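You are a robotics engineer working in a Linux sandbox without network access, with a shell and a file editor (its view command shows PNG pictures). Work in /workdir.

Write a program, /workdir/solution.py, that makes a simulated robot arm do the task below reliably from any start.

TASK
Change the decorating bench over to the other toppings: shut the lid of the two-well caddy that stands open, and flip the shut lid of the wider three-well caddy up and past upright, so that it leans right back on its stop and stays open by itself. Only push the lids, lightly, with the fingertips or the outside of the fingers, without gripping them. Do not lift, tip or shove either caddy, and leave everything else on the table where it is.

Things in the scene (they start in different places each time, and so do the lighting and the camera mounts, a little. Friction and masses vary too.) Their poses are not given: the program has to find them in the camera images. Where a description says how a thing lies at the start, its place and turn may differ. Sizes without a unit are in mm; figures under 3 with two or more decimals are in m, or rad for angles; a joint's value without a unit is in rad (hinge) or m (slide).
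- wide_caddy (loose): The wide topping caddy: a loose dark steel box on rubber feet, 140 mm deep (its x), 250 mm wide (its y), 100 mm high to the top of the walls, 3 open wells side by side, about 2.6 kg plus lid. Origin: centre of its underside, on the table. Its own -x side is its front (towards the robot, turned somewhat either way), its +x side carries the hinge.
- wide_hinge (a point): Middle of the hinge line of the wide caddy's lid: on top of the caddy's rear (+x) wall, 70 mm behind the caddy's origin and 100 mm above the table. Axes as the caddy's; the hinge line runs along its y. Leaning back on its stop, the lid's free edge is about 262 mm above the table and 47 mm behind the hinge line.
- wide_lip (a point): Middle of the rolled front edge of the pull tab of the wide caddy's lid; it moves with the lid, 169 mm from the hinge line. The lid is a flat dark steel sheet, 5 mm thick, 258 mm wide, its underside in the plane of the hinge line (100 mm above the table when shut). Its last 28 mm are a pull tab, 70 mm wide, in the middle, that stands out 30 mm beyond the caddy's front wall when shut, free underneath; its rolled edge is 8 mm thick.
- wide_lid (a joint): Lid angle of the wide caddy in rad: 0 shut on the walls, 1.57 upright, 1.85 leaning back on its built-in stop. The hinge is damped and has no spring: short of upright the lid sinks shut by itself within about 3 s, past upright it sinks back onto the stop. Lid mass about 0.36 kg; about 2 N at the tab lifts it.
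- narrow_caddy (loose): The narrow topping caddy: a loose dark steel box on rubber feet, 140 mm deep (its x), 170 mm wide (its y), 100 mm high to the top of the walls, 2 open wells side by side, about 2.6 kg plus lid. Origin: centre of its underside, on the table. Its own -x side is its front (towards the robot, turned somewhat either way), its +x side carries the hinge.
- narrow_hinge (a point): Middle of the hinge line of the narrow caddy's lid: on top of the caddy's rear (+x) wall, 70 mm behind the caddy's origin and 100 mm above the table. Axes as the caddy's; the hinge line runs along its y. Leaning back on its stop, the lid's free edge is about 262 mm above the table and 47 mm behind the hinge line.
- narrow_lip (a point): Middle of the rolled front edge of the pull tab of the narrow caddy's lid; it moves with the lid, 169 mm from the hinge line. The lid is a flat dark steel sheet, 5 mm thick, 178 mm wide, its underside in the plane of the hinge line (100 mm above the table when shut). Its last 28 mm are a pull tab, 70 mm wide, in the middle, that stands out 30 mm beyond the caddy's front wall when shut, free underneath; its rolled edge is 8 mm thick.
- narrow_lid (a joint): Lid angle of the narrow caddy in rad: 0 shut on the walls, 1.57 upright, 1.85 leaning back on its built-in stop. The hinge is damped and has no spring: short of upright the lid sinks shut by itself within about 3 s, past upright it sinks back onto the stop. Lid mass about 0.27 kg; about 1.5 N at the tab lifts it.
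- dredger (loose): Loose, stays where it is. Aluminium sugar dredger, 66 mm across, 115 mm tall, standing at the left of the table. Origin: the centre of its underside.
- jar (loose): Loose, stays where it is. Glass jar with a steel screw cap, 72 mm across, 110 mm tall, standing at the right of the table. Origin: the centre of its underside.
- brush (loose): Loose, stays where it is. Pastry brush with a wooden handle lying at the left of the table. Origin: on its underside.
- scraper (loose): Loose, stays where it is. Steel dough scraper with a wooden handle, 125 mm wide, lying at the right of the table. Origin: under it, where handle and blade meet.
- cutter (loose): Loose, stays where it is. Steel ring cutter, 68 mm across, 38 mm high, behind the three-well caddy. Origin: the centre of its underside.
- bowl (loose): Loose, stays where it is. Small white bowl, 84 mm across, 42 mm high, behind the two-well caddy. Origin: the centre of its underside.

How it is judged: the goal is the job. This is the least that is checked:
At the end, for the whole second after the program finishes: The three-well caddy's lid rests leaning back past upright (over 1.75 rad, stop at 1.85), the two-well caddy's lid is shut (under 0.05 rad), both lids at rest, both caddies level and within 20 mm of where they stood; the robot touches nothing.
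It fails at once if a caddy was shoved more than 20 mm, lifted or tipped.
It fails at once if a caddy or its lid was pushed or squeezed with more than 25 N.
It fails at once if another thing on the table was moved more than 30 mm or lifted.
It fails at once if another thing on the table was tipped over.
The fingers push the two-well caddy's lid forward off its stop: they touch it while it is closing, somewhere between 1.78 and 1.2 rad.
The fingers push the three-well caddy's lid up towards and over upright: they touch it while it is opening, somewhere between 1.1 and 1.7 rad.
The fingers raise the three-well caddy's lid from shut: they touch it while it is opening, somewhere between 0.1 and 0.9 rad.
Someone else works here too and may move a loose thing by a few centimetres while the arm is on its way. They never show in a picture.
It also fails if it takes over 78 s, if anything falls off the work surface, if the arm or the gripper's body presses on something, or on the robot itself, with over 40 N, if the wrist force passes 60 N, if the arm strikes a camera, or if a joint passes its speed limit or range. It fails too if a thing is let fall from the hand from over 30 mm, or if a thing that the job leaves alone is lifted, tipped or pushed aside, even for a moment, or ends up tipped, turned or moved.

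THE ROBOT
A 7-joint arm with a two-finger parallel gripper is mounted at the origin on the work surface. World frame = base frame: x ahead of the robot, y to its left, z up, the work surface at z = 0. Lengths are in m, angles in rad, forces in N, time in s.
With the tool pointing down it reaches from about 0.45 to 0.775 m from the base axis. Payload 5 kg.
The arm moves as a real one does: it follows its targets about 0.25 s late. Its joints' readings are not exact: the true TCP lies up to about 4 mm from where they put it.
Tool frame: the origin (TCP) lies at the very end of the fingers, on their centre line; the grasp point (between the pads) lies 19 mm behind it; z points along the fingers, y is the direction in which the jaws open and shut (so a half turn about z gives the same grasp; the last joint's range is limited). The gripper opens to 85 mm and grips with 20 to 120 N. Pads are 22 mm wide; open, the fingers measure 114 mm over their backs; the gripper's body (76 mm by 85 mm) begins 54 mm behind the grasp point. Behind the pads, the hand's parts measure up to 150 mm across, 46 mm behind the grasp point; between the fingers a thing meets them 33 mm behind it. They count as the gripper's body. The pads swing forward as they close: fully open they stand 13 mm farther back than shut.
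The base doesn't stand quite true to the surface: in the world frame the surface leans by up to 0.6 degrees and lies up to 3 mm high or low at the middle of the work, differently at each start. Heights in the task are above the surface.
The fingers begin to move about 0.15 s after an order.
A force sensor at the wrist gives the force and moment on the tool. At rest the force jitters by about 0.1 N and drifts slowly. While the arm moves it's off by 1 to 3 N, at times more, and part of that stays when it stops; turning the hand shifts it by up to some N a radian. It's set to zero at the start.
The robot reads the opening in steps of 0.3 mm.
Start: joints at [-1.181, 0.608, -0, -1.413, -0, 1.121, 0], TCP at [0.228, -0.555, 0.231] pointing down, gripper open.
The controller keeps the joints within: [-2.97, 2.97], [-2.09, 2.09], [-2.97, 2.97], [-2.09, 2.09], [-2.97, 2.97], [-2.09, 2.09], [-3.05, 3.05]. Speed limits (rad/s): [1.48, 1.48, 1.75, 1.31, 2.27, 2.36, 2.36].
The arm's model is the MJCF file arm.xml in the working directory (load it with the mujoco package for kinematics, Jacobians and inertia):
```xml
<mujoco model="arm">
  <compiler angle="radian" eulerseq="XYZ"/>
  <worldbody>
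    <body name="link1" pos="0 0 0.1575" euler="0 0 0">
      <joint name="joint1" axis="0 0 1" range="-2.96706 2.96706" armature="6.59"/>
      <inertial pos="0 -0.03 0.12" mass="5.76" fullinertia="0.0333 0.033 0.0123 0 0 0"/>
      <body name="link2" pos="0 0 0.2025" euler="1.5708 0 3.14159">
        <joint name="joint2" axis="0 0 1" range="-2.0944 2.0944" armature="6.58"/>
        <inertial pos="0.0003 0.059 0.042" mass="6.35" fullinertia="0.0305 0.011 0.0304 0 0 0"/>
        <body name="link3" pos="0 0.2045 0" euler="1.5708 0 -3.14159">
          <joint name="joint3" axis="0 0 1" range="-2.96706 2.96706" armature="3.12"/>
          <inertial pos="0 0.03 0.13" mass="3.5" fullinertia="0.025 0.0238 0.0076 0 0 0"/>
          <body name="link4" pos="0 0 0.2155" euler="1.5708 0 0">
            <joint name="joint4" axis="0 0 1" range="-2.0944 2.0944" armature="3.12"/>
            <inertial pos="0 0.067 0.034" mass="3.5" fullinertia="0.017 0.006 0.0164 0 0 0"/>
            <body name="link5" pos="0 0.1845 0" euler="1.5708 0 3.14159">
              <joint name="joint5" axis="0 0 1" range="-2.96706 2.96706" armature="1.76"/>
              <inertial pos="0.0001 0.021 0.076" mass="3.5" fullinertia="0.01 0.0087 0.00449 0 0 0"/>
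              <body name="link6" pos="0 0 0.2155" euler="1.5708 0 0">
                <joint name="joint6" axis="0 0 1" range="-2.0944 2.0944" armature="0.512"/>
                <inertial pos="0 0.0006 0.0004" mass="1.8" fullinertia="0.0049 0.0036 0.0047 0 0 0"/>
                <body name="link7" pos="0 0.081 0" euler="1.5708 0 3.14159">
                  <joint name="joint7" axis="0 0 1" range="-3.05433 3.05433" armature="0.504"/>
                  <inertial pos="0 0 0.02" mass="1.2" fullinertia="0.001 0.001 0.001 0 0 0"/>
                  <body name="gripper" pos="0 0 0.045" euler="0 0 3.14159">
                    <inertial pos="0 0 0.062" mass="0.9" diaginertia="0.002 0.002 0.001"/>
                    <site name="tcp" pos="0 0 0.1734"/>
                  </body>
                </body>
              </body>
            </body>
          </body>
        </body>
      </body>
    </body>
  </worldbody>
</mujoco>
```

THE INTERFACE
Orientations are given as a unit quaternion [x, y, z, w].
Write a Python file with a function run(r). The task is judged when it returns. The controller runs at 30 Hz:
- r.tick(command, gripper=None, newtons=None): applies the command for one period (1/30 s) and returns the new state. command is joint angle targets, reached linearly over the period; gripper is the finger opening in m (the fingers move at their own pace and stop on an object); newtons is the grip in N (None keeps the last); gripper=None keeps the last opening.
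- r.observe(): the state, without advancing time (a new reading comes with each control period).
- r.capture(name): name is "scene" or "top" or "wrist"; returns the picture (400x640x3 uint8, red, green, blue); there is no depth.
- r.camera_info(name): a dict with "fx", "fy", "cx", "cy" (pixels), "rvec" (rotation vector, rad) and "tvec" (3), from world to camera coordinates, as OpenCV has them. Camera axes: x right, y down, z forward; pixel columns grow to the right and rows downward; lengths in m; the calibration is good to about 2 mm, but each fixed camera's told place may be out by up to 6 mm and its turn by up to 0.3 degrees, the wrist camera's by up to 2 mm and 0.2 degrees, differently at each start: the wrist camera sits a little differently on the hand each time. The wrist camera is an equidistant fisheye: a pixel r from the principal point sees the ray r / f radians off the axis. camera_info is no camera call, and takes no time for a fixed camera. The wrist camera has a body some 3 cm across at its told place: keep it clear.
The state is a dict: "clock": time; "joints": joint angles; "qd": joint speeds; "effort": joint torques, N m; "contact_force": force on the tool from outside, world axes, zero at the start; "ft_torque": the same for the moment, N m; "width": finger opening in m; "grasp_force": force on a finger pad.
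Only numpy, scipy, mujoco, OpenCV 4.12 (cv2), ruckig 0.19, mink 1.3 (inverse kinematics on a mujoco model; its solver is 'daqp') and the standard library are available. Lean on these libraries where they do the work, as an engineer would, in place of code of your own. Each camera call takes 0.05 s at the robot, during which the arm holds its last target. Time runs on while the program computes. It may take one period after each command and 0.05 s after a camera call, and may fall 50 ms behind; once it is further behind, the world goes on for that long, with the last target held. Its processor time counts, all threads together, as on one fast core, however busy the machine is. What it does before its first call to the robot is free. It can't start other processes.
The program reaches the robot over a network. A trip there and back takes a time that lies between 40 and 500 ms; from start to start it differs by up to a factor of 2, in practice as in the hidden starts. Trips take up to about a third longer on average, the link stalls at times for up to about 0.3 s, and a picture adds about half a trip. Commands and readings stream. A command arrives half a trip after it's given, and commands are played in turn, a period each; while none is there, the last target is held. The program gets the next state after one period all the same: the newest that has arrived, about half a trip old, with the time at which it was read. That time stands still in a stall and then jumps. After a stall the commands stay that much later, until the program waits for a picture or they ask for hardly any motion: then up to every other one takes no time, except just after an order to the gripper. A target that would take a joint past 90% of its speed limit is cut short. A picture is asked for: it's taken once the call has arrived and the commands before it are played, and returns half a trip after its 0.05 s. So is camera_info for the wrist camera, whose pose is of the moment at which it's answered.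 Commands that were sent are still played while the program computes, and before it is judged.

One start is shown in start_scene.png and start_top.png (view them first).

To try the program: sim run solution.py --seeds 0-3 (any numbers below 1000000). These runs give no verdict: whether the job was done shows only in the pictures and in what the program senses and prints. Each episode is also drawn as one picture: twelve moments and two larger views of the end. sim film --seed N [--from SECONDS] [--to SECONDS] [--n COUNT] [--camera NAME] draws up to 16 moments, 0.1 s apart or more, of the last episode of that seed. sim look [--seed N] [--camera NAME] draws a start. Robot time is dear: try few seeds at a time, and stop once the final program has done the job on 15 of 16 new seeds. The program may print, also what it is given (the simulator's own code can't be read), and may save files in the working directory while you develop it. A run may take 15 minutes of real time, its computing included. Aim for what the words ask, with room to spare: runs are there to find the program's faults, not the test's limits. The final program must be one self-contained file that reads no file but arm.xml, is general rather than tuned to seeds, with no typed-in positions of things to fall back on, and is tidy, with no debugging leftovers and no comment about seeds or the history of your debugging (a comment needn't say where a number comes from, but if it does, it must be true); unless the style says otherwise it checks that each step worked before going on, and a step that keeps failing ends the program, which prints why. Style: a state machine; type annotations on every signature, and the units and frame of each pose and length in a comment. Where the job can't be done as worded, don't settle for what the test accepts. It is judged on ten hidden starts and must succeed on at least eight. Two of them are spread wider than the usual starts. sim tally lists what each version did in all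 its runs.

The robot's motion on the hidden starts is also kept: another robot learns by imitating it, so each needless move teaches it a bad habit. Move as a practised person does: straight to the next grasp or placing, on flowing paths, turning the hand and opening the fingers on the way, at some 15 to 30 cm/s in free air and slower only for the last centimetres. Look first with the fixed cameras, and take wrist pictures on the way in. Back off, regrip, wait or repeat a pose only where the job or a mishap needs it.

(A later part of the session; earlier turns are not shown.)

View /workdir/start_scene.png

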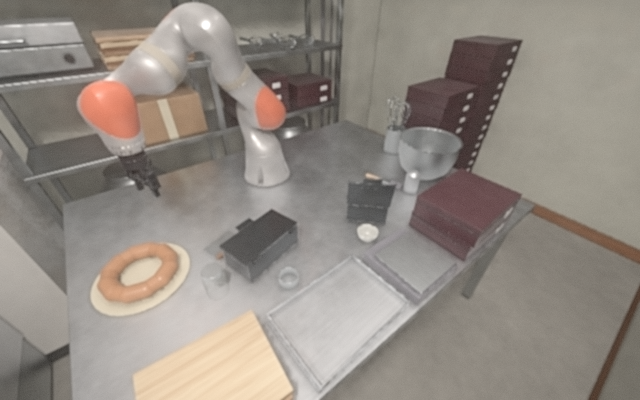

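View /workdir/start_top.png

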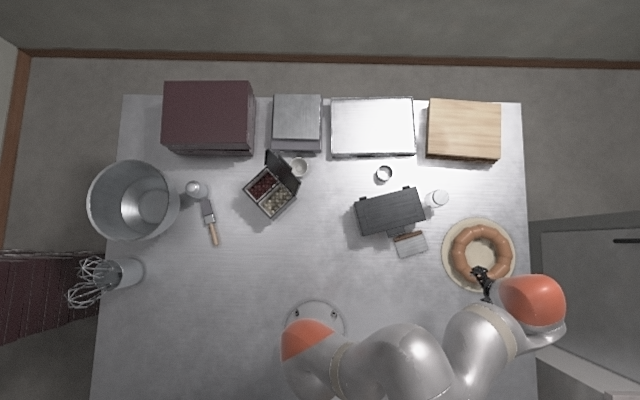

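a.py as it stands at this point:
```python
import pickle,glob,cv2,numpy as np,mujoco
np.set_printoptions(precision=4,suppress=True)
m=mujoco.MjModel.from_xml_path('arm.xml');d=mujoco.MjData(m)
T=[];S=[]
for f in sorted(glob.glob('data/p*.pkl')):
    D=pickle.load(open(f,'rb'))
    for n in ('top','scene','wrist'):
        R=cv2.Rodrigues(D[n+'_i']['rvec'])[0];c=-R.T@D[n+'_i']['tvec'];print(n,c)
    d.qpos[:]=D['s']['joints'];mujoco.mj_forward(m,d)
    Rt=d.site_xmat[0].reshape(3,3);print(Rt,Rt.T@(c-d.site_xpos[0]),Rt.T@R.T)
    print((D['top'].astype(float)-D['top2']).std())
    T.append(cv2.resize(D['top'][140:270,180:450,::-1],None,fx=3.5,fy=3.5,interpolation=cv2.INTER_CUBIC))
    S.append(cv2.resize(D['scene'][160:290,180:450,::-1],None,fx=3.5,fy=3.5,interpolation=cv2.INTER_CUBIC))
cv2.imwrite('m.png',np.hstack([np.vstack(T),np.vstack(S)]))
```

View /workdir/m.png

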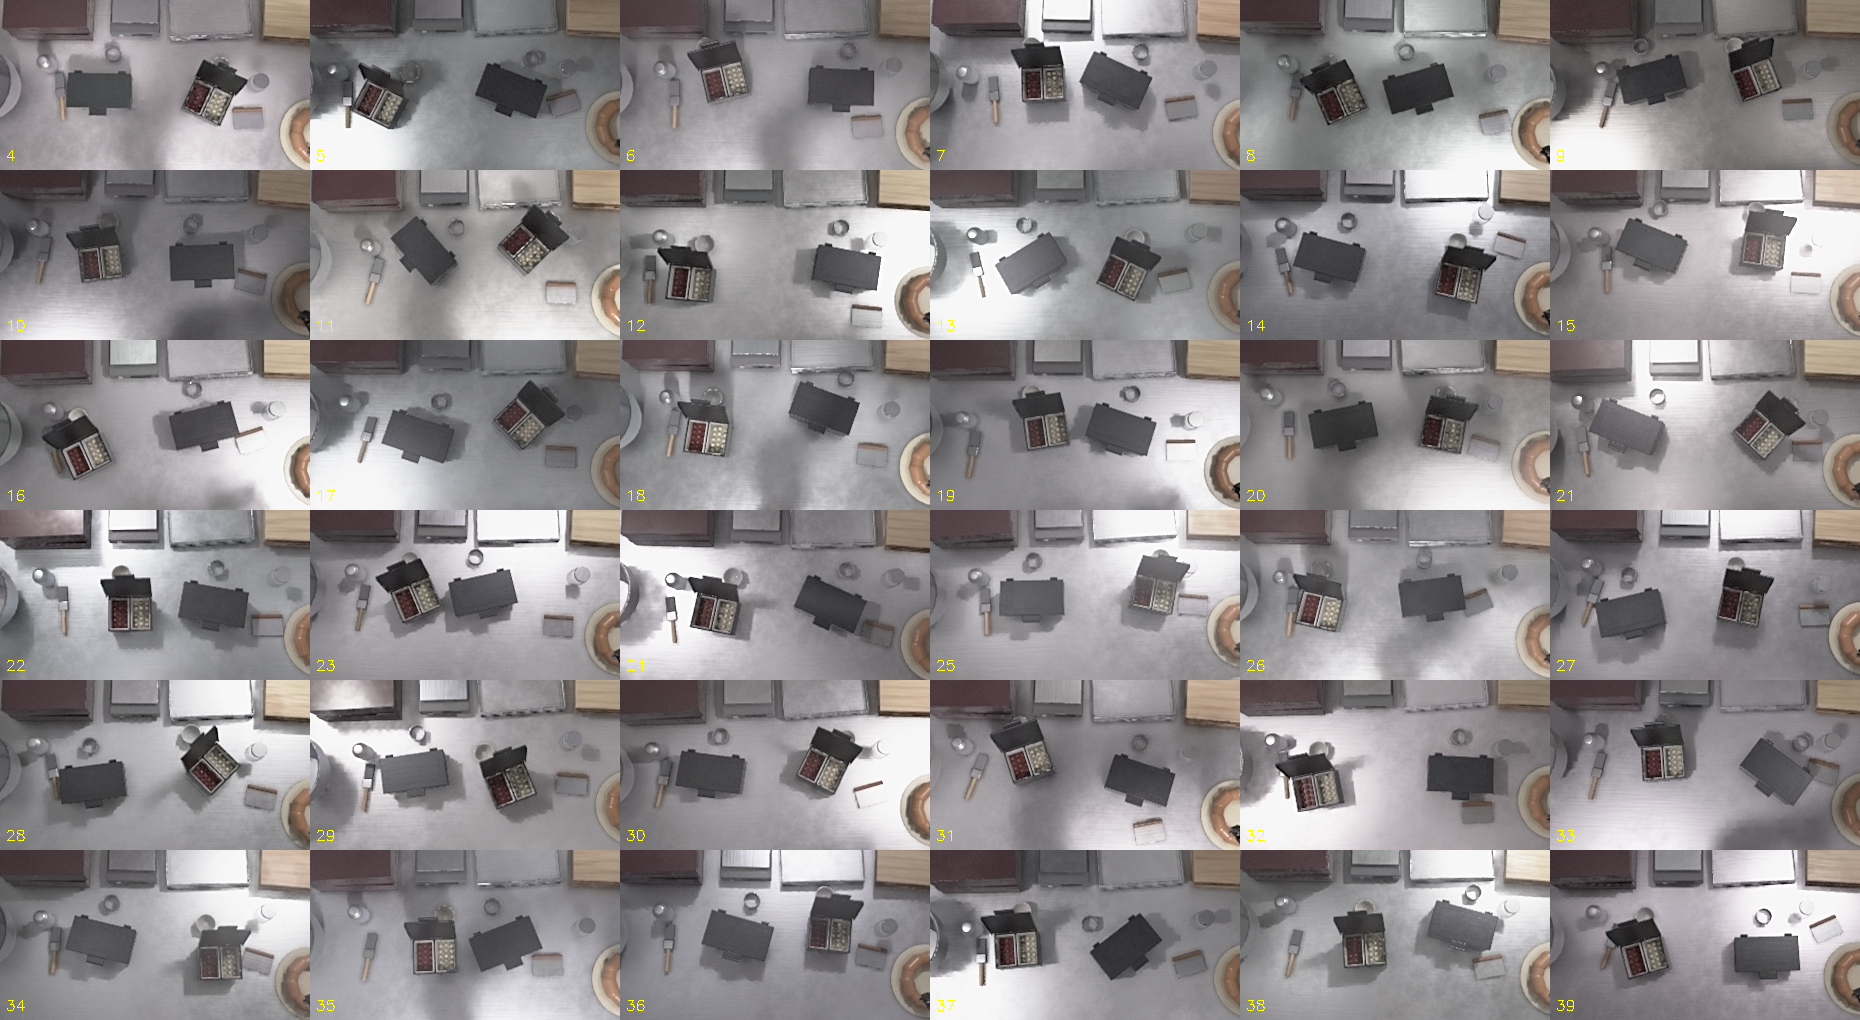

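```bash
cd /workdir; cat > vis.py <<'E'
from __future__ import annotations
from dataclasses import dataclass, replace
from typing import Any, Sequence
import cv2, numpy as np
from scipy.optimize import least_squares
from scipy.spatial.transform import Rotation
Array = np.ndarray
cv2.setNumThreads(1)
HALF_DEPTH=0.070; HEIGHT=0.100; FEET=0.004; SHEET=0.005; SHEET_LENGTH=0.142; OVERHANG=0.004
LIP=0.169; LIP_RADIUS=0.004; TAB_HALF=0.035; WIDE=0.125; NARROW=0.085; STOP=1.85

def unit(v): return v/(np.linalg.norm(v,axis=-1,keepdims=True)+1e-12)

@dataclass(frozen=True)
class Caddy:
    half_width: float
    lid: float
    pose: Array
    def axes(self):
        c,s=np.cos(self.pose[3]),np.sin(self.pose[3])
        return np.array([[c,-s,0],[s,c,0],[0,0,1.]])
    def point(self,p): return self.pose[:3]+np.asarray(p)@self.axes().T
    def lid_axes(self,a):
        c,s=np.cos(a),np.sin(a)
        return self.axes()@np.array([[-c,0,s],[0,1,0],[s,0,c]])
    def lid_point(self,a,p): return self.point([HALF_DEPTH,0,HEIGHT])+np.asarray(p)@self.lid_axes(a).T
    def boxes(self):
        L=self.lid_axes(self.lid); tab=(LIP+LIP_RADIUS-SHEET_LENGTH)/2
        return [(self.point([0,0,(HEIGHT+FEET)/2]),self.axes(),np.array([HALF_DEPTH,self.half_width,(HEIGHT-FEET)/2])),
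                (self.lid_point(self.lid,[SHEET_LENGTH/2,0,SHEET/2]),L,np.array([SHEET_LENGTH/2,self.half_width+OVERHANG,SHEET/2])),
                (self.lid_point(self.lid,[SHEET_LENGTH+tab,0,SHEET/2]),L,np.array([tab,TAB_HALF,SHEET/2]))]
    def covers(self,eye,pts):
        hit=np.zeros(len(pts),bool)
        for c,A,h in self.boxes():
            o=(eye-c)@A; d=(pts-eye)@A+1e-12
            a,b=(-h-o)/d,(h-o)/d
            hit|=np.minimum(a,b).max(1)<np.maximum(a,b).min(1)
        return hit
    def outline(self,eye,spacing):
        P=[];T=[]
        for c,A,h in self.boxes():
            for k in range(3):
                n=int(round(2*h[k]/spacing))
                g=[[-1.,1.]]*3; g[k]=(np.arange(n)+.5)*2/max(n,1)-1
                p=np.stack(np.meshgrid(*g),-1).reshape(-1,3)
                P.append(c+(p*h)@A.T); T.append(np.tile(A[:,k],(len(p),1)))
        P=np.vstack(P);T=np.vstack(T)
        N=unit(np.cross(T,P-eye))
        a,b=self.covers(eye,P+3e-4*N),self.covers(eye,P-3e-4*N)
        T[a]*=-1
        return P[a!=b],T[a!=b]

class View:
    def __init__(self,img,info,fisheye=False):
        self.R=Rotation.from_rotvec(info['rvec']).as_matrix(); self.eye=-self.R.T@info['tvec']
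        self.f=np.array([info['fx'],info['fy']]); self.c=np.array([info['cx'],info['cy']]); self.fisheye=fisheye
        self.img=img
        self.shade=np.log(cv2.cvtColor(img,cv2.COLOR_RGB2GRAY).astype(np.float32)+20)
        self.free=np.zeros(self.shade.shape,np.uint8); self.free[3:-3,3:-3]=1
    def project(self,p):
        q=(p-self.eye)@self.R.T
        if self.fisheye:
            r=np.hypot(q[...,0],q[...,1])+1e-9; s=np.arctan2(r,q[...,2])/r
        else: s=1/q[...,2]
        return q[...,:2]*s[...,None]*self.f+self.c
    def normals(self,P,T):
        t=unit(self.project(P+1e-3*T)-self.project(P))
        return np.stack([t[...,1],-t[...,0]],-1)
    def slopes(self,blur):
        s=cv2.GaussianBlur(self.shade,(0,0),blur)
        gx,gy=cv2.Sobel(s,-1,1,0,scale=1/8),cv2.Sobel(s,-1,0,1,scale=1/8)
        w=self.free/(cv2.magnitude(gx,gy)+np.float32(0.04/blur))
        return cv2.merge([gx*w,gy*w])
def sample(im,px): return cv2.remap(im,px.astype(np.float32),None,cv2.INTER_LINEAR)

def search(view,guesses,span,step,keep):
    blur=0.5*step*view.f[0]/np.linalg.norm(guesses[0].point([0,0,HEIGHT])-view.eye)
    G=view.slopes(blur)
    xs,ys=[np.arange(-s,s+step/2,step) for s in span]
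    S=np.stack(np.meshgrid(xs,ys,[0.],[0.]),-1).reshape(-1,4)
    out=[]
    for g in guesses:
        P,T=g.outline(view.eye,0.02)
        sc=np.einsum('ijk,jk->i',sample(G,view.project(P+S[:,None,:3])),view.normals(P,T))/len(P)
        out.append((sc.max(),replace(g,pose=g.pose+S[sc.argmax()])))
    return [c for _,c in sorted(out,key=lambda o:-o[0])[:keep]]

def edges(view,P,T,reach):
    px,n=view.project(P),view.normals(P,T)
    off=np.arange(-reach-1,reach+1.01,.5)
    line=px[:,None]+off[:,None]*n[:,None]; al=np.stack([-n[:,1],n[:,0]],-1)[:,None]
    prof=sum(sample(view.shade,line+k*al) for k in (-1.5,0,1.5))/3
    rise=prof[:,4:]-prof[:,:-4]; off=off[2:-2]
    k=(rise*(1-.4*(off/reach)**2))[:,1:-1].argmax(1)+1; i=np.arange(len(P))
    a,b,c=rise[i,k-1],rise[i,k],rise[i,k+1]
    d=off[k]+.5*np.clip(.5*(c-a)/np.maximum(2*b-a-c,1e-6),-1,1)
    seen=sample(view.free,line).all(1)
    return px+d[:,None]*n,n,d,seen,seen&(b>0.05)&(b>=a)&(b>=c)

def refine(view,c,reaches,zs):
    z0=c.pose[2]
    for reach in reaches:
        P,T=c.outline(view.eye,0.006)
        px,n,d,seen,ok=edges(view,P,T,reach)
        L=(P[ok]-c.pose[:3])@c.axes()
        def res(p): return np.append(((view.project(replace(c,pose=p).point(L))-px[ok])*n[ok]).sum(1),np.full(16,(p[2]-z0)/zs/4))
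        c=replace(c,pose=least_squares(res,c.pose,loss='cauchy',f_scale=reach/4,x_scale=[1,1,1,10],max_nfev=5).x)
    P,T=c.outline(view.eye,0.006)
    px,n,d,seen,ok=edges(view,P,T,3)
    return (ok&(abs(d)<1)).sum()/max(seen.sum(),1),c

def draw(view,cs,k=3):
    im=cv2.resize(view.img[...,::-1],None,fx=k,fy=k,interpolation=cv2.INTER_CUBIC)
    for c in cs:
        P,T=c.outline(view.eye,0.006)
        for p in (view.project(P)+.5)*k-.5: cv2.circle(im,tuple(np.round(p).astype(int).tolist()),1,(0,255,0),-1)
    return im
def find(view,hw,lid):
    G=[Caddy(hw,lid,np.array([.53,y,0,a])) for y in (-.34,-.17,0,.17,.34) for a in np.radians(np.arange(-72,73,8))]
    return sorted([refine(view,c,(4,2.5,2),1e-4*5) for c in search(view,G,(.168,.09),.012,4)],key=lambda o:-o[0])
E
cat > a.py <<'E'
from vis import *
import pickle,glob,time
np.set_printoptions(precision=3,suppress=True)
Ds=[pickle.load(open(f,'rb')) for f in sorted(glob.glob('data/p*.pkl'))]
info=dict(Ds[0]['top_i']); 
for k in('rvec','tvec'): info[k]=np.mean([D['top_i'][k] for D in Ds],0)
I=[]
for s in range(4,40):
    v=View(cv2.imread(f'looks/top_{s}.png')[...,::-1].copy(),info); t=time.process_time()
    w=find(v,WIDE,0);n=find(v,NARROW,STOP)
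    c=w[0][1];tab=c.lid_point(0,[LIP,0,0])
    print(s,'%.2f'%(time.process_time()-t),np.array([x[0] for x in w]),c.pose,np.array([x[0] for x in n]),n[0][1].pose,'tab r %.3f rel %.0f'%(np.hypot(*tab[:2]),np.degrees(c.pose[3]-np.arctan2(tab[1],tab[0]))),'lip r %.3f'%np.hypot(*n[0][1].lid_point(STOP,[LIP,0,0])[:2]))
    I.append(draw(v,[c,n[0][1]],2)[260:540,340:900])
cv2.imwrite('m.png',np.vstack([np.hstack(I[k:k+4]) for k in range(0,36,4)]))
E
OMP_NUM_THREADS=1 python a.py
```

View /workdir/m.png

```text
4 0.54 [0.656 0.633 0.578 0.398] [ 0.49   0.218 -0.    -0.03 ] [0.782 0.76  0.464 0.391] [ 0.444 -0.217 -0.    -0.439] tab r 0.449 rel -31 lip r 0.610
5 0.49 [0.786 0.786 0.776 0.371] [ 0.49  -0.19  -0.    -0.363] [0.777 0.763 0.701 0.289] [ 0.431  0.346 -0.    -0.407] tab r 0.426 rel 1 lip r 0.616
6 0.50 [0.823 0.812 0.807 0.807] [ 0.505 -0.272  0.    -0.042] [0.597 0.545 0.419 0.392] [0.529 0.192 0.    0.373] tab r 0.486 rel 31 lip r 0.679
7 0.50 [0.803 0.792 0.792 0.401] [ 0.53  -0.129  0.    -0.434] [0.88  0.88  0.875 0.387] [ 0.515  0.167 -0.     0.079] tab r 0.449 rel -14 lip r 0.655
8 0.51 [0.948 0.948 0.944 0.944] [ 0.497 -0.096 -0.     0.288] [0.675 0.645 0.443 0.414] [0.443 0.213 0.    0.419] tab r 0.421 rel 34 lip r 0.608
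9 0.58 [0.832 0.824 0.799 0.286] [ 0.534  0.211 -0.     0.269] [0.727 0.717 0.373 0.297] [ 0.536 -0.213 -0.     0.327] tab r 0.475 rel -7 lip r 0.670
10 0.51 [0.914 0.909 0.893 0.322] [ 0.483 -0.193 -0.     0.032] [0.623 0.608 0.405 0.345] [ 0.471  0.213 -0.     0.164] tab r 0.431 rel 29 lip r 0.630
11 0.51 [0.785 0.777 0.653 0.437] [ 0.527  0.161 -0.    -0.844] [0.915 0.911 0.901 0.892] [ 0.541 -0.246 -0.    -0.791] tab r 0.518 rel -75 lip r 0.704
12 0.50 [0.846 0.841 0.503 0.315] [ 0.461 -0.293 -0.    -0.18 ] [0.898 0.853 0.342 0.221] [ 0.394  0.339  0.    -0.069] tab r 0.456 rel 27 lip r 0.608
13 0.50 [0.903 0.877 0.635 0.54 ] [ 0.478  0.212 -0.     0.545] [0.783 0.778 0.758 0.404] [ 0.426 -0.157  0.    -0.446] tab r 0.425 rel 9 lip r 0.570
14 0.50 [0.867 0.858 0.853 0.848] [ 0.5    0.259  0.    -0.26 ] [0.662 0.652 0.641 0.593] [ 0.401 -0.263 -0.    -0.251] tab r 0.495 rel -50 lip r 0.591
15 0.51 [0.877 0.872 0.337 0.212] [ 0.549  0.213 -0.    -0.382] [0.815 0.81  0.805 0.785] [ 0.53  -0.242 -0.    -0.152] tab r 0.521 rel -51 lip r 0.696
16 0.52 [0.873 0.856 0.841 0.345] [ 0.509 -0.201 -0.     0.238] [0.646 0.621 0.606 0.52 ] [ 0.392  0.274 -0.     0.511] tab r 0.470 rel 42 lip r 0.594
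17 0.52 [0.938 0.929 0.537 0.407] [ 0.464  0.183  0.    -0.31 ] [0.901 0.863 0.409 0.365] [ 0.518 -0.226  0.    -0.812] tab r 0.427 rel -48 lip r 0.674
18 0.51 [0.935 0.915 0.896 0.876] [ 0.579 -0.203 -0.    -0.356] [0.587 0.565 0.512 0.419] [ 0.457  0.271 -0.    -0.078] tab r 0.515 rel -1 lip r 0.630
19 0.51 [0.821 0.816 0.796 0.303] [ 0.494 -0.148 -0.    -0.316] [0.731 0.726 0.582 0.363] [ 0.484  0.155 -0.     0.164] tab r 0.417 rel -2 lip r 0.624
20 0.51 [0.754 0.74  0.738 0.509] [0.509 0.203 0.    0.216] [0.652 0.617 0.596 0.391] [ 0.477 -0.199 -0.    -0.244] tab r 0.451 rel -11 lip r 0.633
21 0.50 [0.839 0.476 0.447 0.436] [ 0.502  0.314  0.    -0.372] [0.808 0.779 0.426 0.293] [ 0.478 -0.228  0.    -0.762] tab r 0.539 rel -62 lip r 0.641
22 0.52 [0.75  0.745 0.745 0.744] [ 0.472 -0.238  0.    -0.175] [0.865 0.86  0.851 0.833] [0.435 0.095 0.    0.044] tab r 0.435 rel 20 lip r 0.560
23 0.51 [0.872 0.863 0.848 0.82 ] [ 0.52  -0.076 -0.     0.223] [0.771 0.756 0.751 0.354] [ 0.487  0.194 -0.     0.418] tab r 0.434 rel 26 lip r 0.641
24 0.51 [0.742 0.737 0.413 0.408] [ 0.475 -0.226 -0.    -0.427] [0.881 0.876 0.837 0.507] [ 0.431  0.239 -0.    -0.154] tab r 0.428 rel 1 lip r 0.589
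25 0.63 [0.841 0.841 0.772 0.364] [ 0.501  0.211 -0.     0.026] [0.737 0.732 0.712 0.315] [ 0.511 -0.283 -0.    -0.215] tab r 0.453 rel -26 lip r 0.697
26 0.54 [0.889 0.869 0.864 0.844] [ 0.507 -0.152 -0.     0.131] [0.543 0.538 0.36  0.295] [ 0.447  0.311 -0.    -0.224] tab r 0.441 rel 29 lip r 0.629
27 0.51 [0.824 0.791 0.791 0.727] [ 0.436  0.295 -0.     0.228] [0.802 0.798 0.795 0.515] [ 0.461 -0.147 -0.    -0.216] tab r 0.436 rel -26 lip r 0.600
28 0.52 [0.855 0.844 0.838 0.832] [ 0.44   0.247 -0.     0.131] [0.892 0.881 0.866 0.856] [ 0.497 -0.243 -0.     0.762] tab r 0.414 rel -27 lip r 0.604
29 0.52 [0.873 0.873 0.309 0.282] [0.483 0.2   0.    0.144] [0.715 0.715 0.54  0.42 ] [ 0.428 -0.189  0.     0.369] tab r 0.428 rel -17 lip r 0.557
30 0.51 [0.914 0.904 0.904 0.898] [ 0.48   0.254  0.    -0.127] [0.853 0.851 0.809 0.457] [ 0.493 -0.195  0.    -0.456] tab r 0.466 rel -42 lip r 0.646
31 0.51 [0.695 0.63  0.595 0.489] [ 0.453 -0.227 -0.    -0.321] [0.785 0.745 0.74  0.505] [ 0.519  0.224 -0.     0.316] tab r 0.409 rel 10 lip r 0.682
32 0.51 [0.901 0.901 0.895 0.895] [ 0.474 -0.268 -0.    -0.042] [0.749 0.744 0.704 0.332] [ 0.404  0.309 -0.     0.266] tab r 0.459 rel 33 lip r 0.618
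33 0.52 [0.806 0.793 0.555 0.363] [ 0.487 -0.29   0.    -0.665] [0.725 0.622 0.477 0.33 ] [0.525 0.165 0.    0.117] tab r 0.469 rel -9 lip r 0.665
34 0.52 [0.903 0.899 0.284 0.216] [ 0.49   0.213 -0.    -0.234] [0.781 0.781 0.776 0.398] [ 0.398 -0.266 -0.    -0.011] tab r 0.459 rel -44 lip r 0.580
35 0.52 [0.821 0.817 0.817 0.347] [ 0.475 -0.164  0.     0.373] [0.765 0.741 0.555 0.415] [0.425 0.116 0.    0.059] tab r 0.432 rel 49 lip r 0.555
36 0.50 [0.867 0.862 0.466 0.316] [ 0.507  0.145  0.    -0.273] [0.72  0.715 0.667 0.439] [ 0.514 -0.227 -0.    -0.139] tab r 0.446 rel -38 lip r 0.675
37 0.50 [0.921 0.921 0.921 0.521] [ 0.465 -0.168  0.     0.667] [0.94  0.925 0.91  0.879] [0.453 0.271 0.    0.124] tab r 0.450 rel 69 lip r 0.636
38 0.50 [0.854 0.854 0.796 0.397] [ 0.55  -0.277  0.    -0.267] [0.945 0.94  0.94  0.623] [ 0.452  0.12  -0.     0.078] tab r 0.519 rel 14 lip r 0.582
39 0.50 [0.898 0.888 0.883 0.883] [ 0.435 -0.252 -0.     0.036] [0.613 0.598 0.593 0.444] [ 0.417  0.236 -0.     0.301] tab r 0.422 rel 39 lip r 0.594
```

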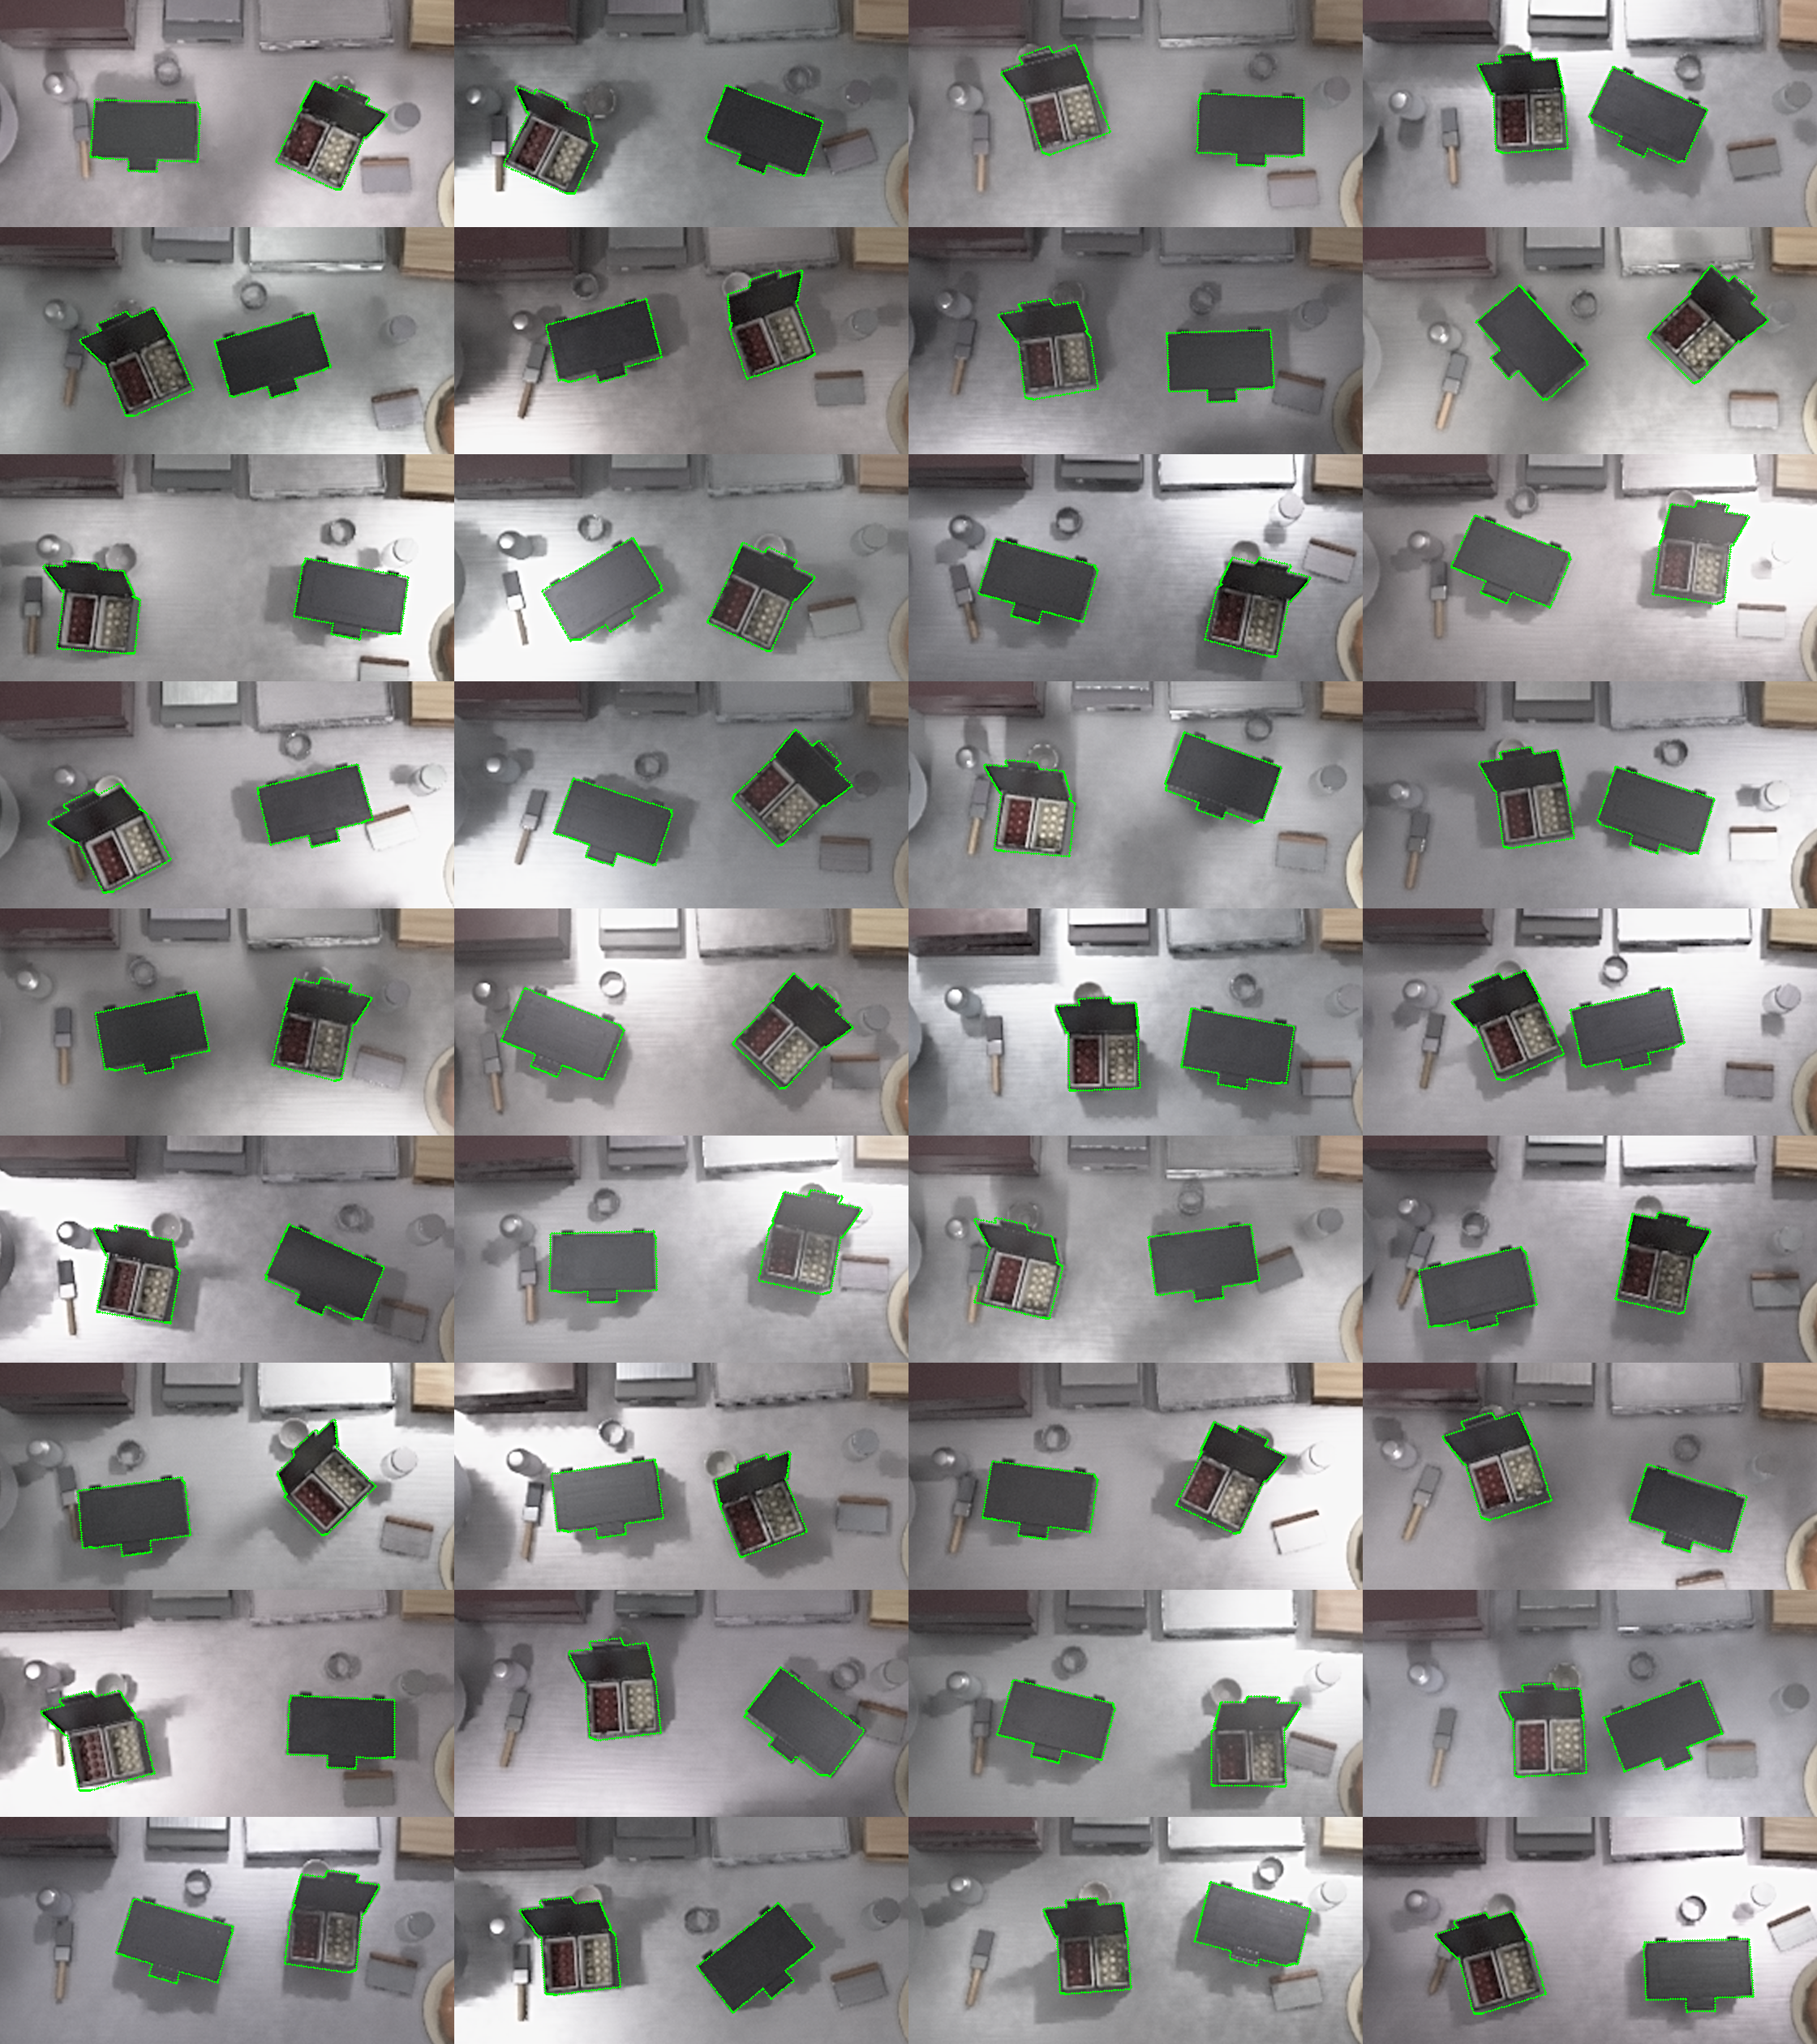

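```bash
cd /workdir; cat > hand.py <<'E'
import numpy as np
from scipy.spatial.transform import Rotation as Rot
def frustum(x0,y0,z0,x1,y1,z1):
    P=[]
    for t in np.linspace(0,1,max(2,int(abs(z1-z0)/4)+1)):
        x,y,z=x0+t*(x1-x0),y0+t*(y1-y0),z0+t*(z1-z0)
        for s in np.linspace(-1,1,9): P+=[(x*s,y,z),(x*s,-y,z),(x,y*s,z),(-x,y*s,z)]
    return np.array(P)
PAD=frustum(11,8,0,11,8,-38)
REST=np.vstack([frustum(12,13,-18,14,32,-46),frustum(14,32,-46,14,64,-85),frustum(14,64,-85,14,45,-125),frustum(19.5,14,-38,19.5,20,-100),frustum(38,42.5,-73,38,42.5,-175)])
H=np.vstack([PAD,REST])
def sd(P,lo,hi):
    q=np.maximum(lo-P,P-hi); return (np.linalg.norm(np.maximum(q,0),axis=1)+np.minimum(q.max(1),0))
def att(phi,e,roll):
    phi,e,roll=np.radians([phi,e,roll])
    z=np.array([np.cos(e)*np.cos(phi),-np.cos(e)*np.sin(phi),-np.sin(e)])
    x=np.array([0,0,1.])-z*z[2];x/=np.linalg.norm(x)
    return np.c_[x,np.cross(z,x),z]@Rot.from_euler('z',roll).as_matrix()
def margin(tip,R):
    P=H@R.T+tip
    c=min(sd(P,np.array([-2,-129,0]),np.array([140,129,105])).min(),sd(P,np.array([-32,-35,98.5]),np.array([0,35,106])).min())
    Q=P[:len(PAD)][PAD[:,2]>-20]
    o=np.minimum(Q[:,0]+30,35-abs(Q[:,1])).max()
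    under=(P[:,0]>-30)&(abs(P[:,1])<35)|(P[:,0]>-2)
    k=np.where(under&(P[:,2]<100),P[:,2],-1).argmax()
    return c,o,-H[k,2]
if __name__=='__main__':
  from scipy.optimize import minimize
  for phi in (40,60,75,85):
    for e in (25,35,45):
        s=f'phi {phi} e {e}: '
        for roll in (0,-30,30,-60,60,90):
            R=att(phi,e,roll)
            f=lambda t:-min(margin(t,R)[:2])+.02*abs(t[2]-80)
            r=min([minimize(f,x0,method='Nelder-Mead',options=dict(xatol=.3,fatol=.05)) for x0 in ([-25,28,72],[-32,24,78])],key=lambda r:r.fun)
            m=margin(r.x,R); s+=f'| r{roll} m={min(m[:2]):.1f} {np.round(r.x).astype(int)} c{m[2]:.0f} '
        print(s)
E
python hand.py
```

```text
phi 40 e 25: | r0 m=10.9 [-22  23  66] c18 | r-30 m=11.8 [-24  23  62] c13 | r30 m=11.4 [-20  29  63] c13 | r-60 m=34.9 [  -3   -1 -300] c30 | r60 m=12.9 [-24  16  38] c22 | r90 m=11.3 [-23  24  50] c18 
phi 40 e 35: | r0 m=10.3 [-28  24  64] c13 | r-30 m=9.7 [-27  28  62] c13 | r30 m=9.8 [-27  29  60] c13 | r-60 m=14.0 [-25  21  18] c22 | r60 m=11.2 [-23  28  20] c26 | r90 m=10.7 [-23  25  30] c26 
phi 40 e 45: | r0 m=8.6 [-29  30  53] c13 | r-30 m=12.6 [-26  24  36] c18 | r30 m=7.8 [-27  34  51] c13 | r-60 m=3.0 [-37  22  76] c4 | r60 m=3.2 [-35  24  71] c4 | r90 m=5.1 [-31  31  55] c8 
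phi 60 e 25: | r0 m=10.0 [-29  24  69] c13 | r-30 m=10.6 [-30  21  66] c17 | r30 m=9.3 [-29  20  59] c22 | r-60 m=13.5 [-27  16  41] c22 | r60 m=10.3 [-30  19   5] c18 | r90 m=14.0 [-27  18  34] c22 
phi 60 e 35: | r0 m=9.9 [-30  26  65] c13 | r-30 m=9.4 [-33  22  65] c17 | r30 m=8.5 [-27  31  64] c13 | r-60 m=12.4 [-26  25   8] c26 | r60 m=5.6 [-35  25  65] c8 | r90 m=12.3 [-30  21  -7] c26 
phi 60 e 45: | r0 m=8.4 [-29  31  64] c13 | r-30 m=7.0 [-36  25  66] c13 | r30 m=7.9 [-28  34  64] c13 | r-60 m=10.5 [-29  29  22] c26 | r60 m=4.2 [-35  29  49] c4 | r90 m=5.8 [-27  34  49] c8 
phi 75 e 25: | r0 m=-2.0 [-32  23  85] c8 | r-30 m=1.3 [-41  33  43] c-0 | r30 m=1.9 [-39  21  91] c-0 | r-60 m=3.8 [-39  21  78] c8 | r60 m=6.5 [-37  25  72] c8 | r90 m=9.4 [-32  26  65] c8 
phi 75 e 35: | r0 m=3.0 [-36  30  79] c8 | r-30 m=4.0 [-39  31  81] c4 | r30 m=1.3 [-40  21  92] c4 | r-60 m=-0.3 [-22  29  81] c13 | r60 m=6.0 [-37  26  62] c8 | r90 m=8.5 [-33  28  56] c13 
phi 75 e 45: | r0 m=3.2 [-37  27  70] c18 | r-30 m=5.4 [-38  30  72] c8 | r30 m=0.7 [-40  21  91] c-0 | r-60 m=3.3 [-38  30  69] c8 | r60 m=-1.5 [-34  25  74] c22 | r90 m=5.4 [-29  34  60] c8 
phi 85 e 25: | r0 m=35.0 [  7   1 162] c-0 | r-30 m=35.0 [ -3   3 159] c-0 | r30 m=1.4 [-41  22  92] c8 | r-60 m=35.0 [ -8  -2 162] c-0 | r60 m=4.8 [-39  28  83] c4 | r90 m=3.6 [-38  24  72] c13 
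phi 85 e 35: | r0 m=-0.9 [-39  23  79] c18 | r-30 m=34.8 [  1   4 152] c-0 | r30 m=-0.0 [-34  26  84] c13 | r-60 m=2.1 [-41  28  84] c4 | r60 m=4.5 [-39  28  69] c8 | r90 m=3.6 [-38  26  65] c18 
phi 85 e 45: | r0 m=-1.5 [-34  26  79] c18 | r-30 m=3.2 [-40  34  82] c4 | r30 m=-1.8 [-25  30  76] c18 | r-60 m=-2.8 [-32  25  80] c17 | r60 m=-1.5 [-33  26  74] c22 | r90 m=-1.4 [-32  25  78] c18
```

```bash
cd /workdir; cat > probe2.py <<'E'
import pickle, numpy as np
def run(r):
    q=r.observe()['joints'];out=[]
    for g,T in (([-.07,-.35,0,-1.1,0,.821,0],2.2),([-.07,-.35,0,-1.1,0,.821,1.571],1.5)):
        g=np.array(g)
        for t in np.linspace(0,1,int(T*30)): r.tick(q+(g-q)*t*t*(3-2*t),0.0,20)
        for _ in range(18): s=r.tick(g)
        q=g; out.append((s,r.capture('top'),r.camera_info('top'),r.capture('wrist'),r.camera_info('wrist'))); print(s)
    pickle.dump(out,open('data/hand.pkl','wb'))
E
sim run probe2.py --seeds 3; cat > a.py <<'E'
from vis import *
import pickle,mujoco
m=mujoco.MjModel.from_xml_path('arm.xml');d=mujoco.MjData(m);I=[]
for s,im,info,w,wi in pickle.load(open('data/hand.pkl','rb')):
    d.qpos[:]=s['joints'];mujoco.mj_forward(m,d);R=d.site_xmat[0].reshape(3,3);z=R[:,2];y=unit(np.cross([0,0,1],z))
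    u,v=np.meshgrid(np.arange(-400,20,.25),np.arange(-90,90,.25))
    V=View(im,info);o=sample(im[...,::-1].copy(),V.project(d.site_xpos[0]+(u[...,None]*z+v[...,None]*y)/1000))
    o=(255*(o/255)**.55).astype(np.uint8)
    for a in range(-400,20,20):
        cv2.putText(o,str(-a),((a+400)*4,12),0,.45,(0,0,255))
        for b in range(-80,90,20): cv2.circle(o,((a+400)*4,(b+90)*4),2,(0,255,0),-1)
    I.append(o)
    W=View(w,wi);print(R.T@(W.eye-d.site_xpos[0]),Rotation.from_matrix(R.T@W.R.T).as_rotvec())
cv2.imwrite('m.png',np.vstack(I+[np.hstack([w[...,::-1],im[...,::-1],0*w[:,:320]])]))
E
python a.py
```

View /workdir/m.png

```text
seed 3: ran (6.87 s)
  peaks (forces smoothed over 0.04 s; joint_speed as a share of its limit): {'wrist_N': 1.99, 'joint_speed': 0.65}
  printed:
    {'clock': 2.7667, 'joints': array([-7.10661975e-02, -3.49139136e-01,  1.79603610e-05, -1.10028146e+00,
           -6.82604747e-06,  8.21275852e-01,  1.12231525e-05]), 'qd': array([ 0.00898558, -0.00663793, -0.00110785,  0.00251677,  0.00013008,
           -0.00238175,  0.00065799]), 'effort': array([-3.16978576e-01, -3.06136546e-01,  1.57398226e-01,  2.09099601e+01,
           -4.99359369e-01, -2.77831016e+00,  5.28746719e-04]), 'contact_force': array([-0.24396716, -0.33764655, -0.49955341]), 'ft_torque': array([0.07788015, 1.11969514, 0.00754062]), 'grasp_force': 0.0, 'width': 0.0}
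    {'clock': 5.225, 'joints': array([-7.00124585e-02, -3.49985074e-01,  4.14353004e-06, -1.10001198e+00,
            8.57825332e-06,  8.20987444e-01,  1.56808554e+00]), 'qd': array([ 0.00165277, -0.00013712,  0.00031606,  0.00034597, -0.00076778,
           -0.00086022,  0.02178721]), 'effort': array([ 5.96641511e-03, -7.50793842e-01,  1.71544003e-01,  2.10300842e+01,
           -4.91996716e-01, -2.78908090e+00, -6.03253699e-02]), 'contact_force': array([-0.08942326, -0.39821505, -0.21755716]), 'ft_torque': array([0.08412811, 1.12120364, 0.00427966]), 'grasp_force': 0.0, 'width': 0.0}
seed 3 drawn, picture: /workdir/pics/film_5_3.png
1 run
[ 0.07543109  0.02341772 -0.14322688] [-0.2317353  -0.23369419  1.55896742]
[ 0.07498379  0.0238861  -0.14253289] [-0.23330907 -0.2343839   1.56165799]
Traceback (most recent call last):
  File "/workdir/a.py", line 14, in <module>
    cv2.imwrite('m.png',np.vstack(I+[np.hstack([w[...,::-1],im[...,::-1],0*w[:,:320]])]))
                        ~~~~~~~~~^^^^^^^^^^^^^^^^^^^^^^^^^^^^^^^^^^^^^^^^^^^^^^^^^^^^^^^
ValueError: all the input array dimensions except for the concatenation axis must match exactly, but along dimension 1, the array at index 0 has size 1680 and the array at index 2 has size 1600
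```

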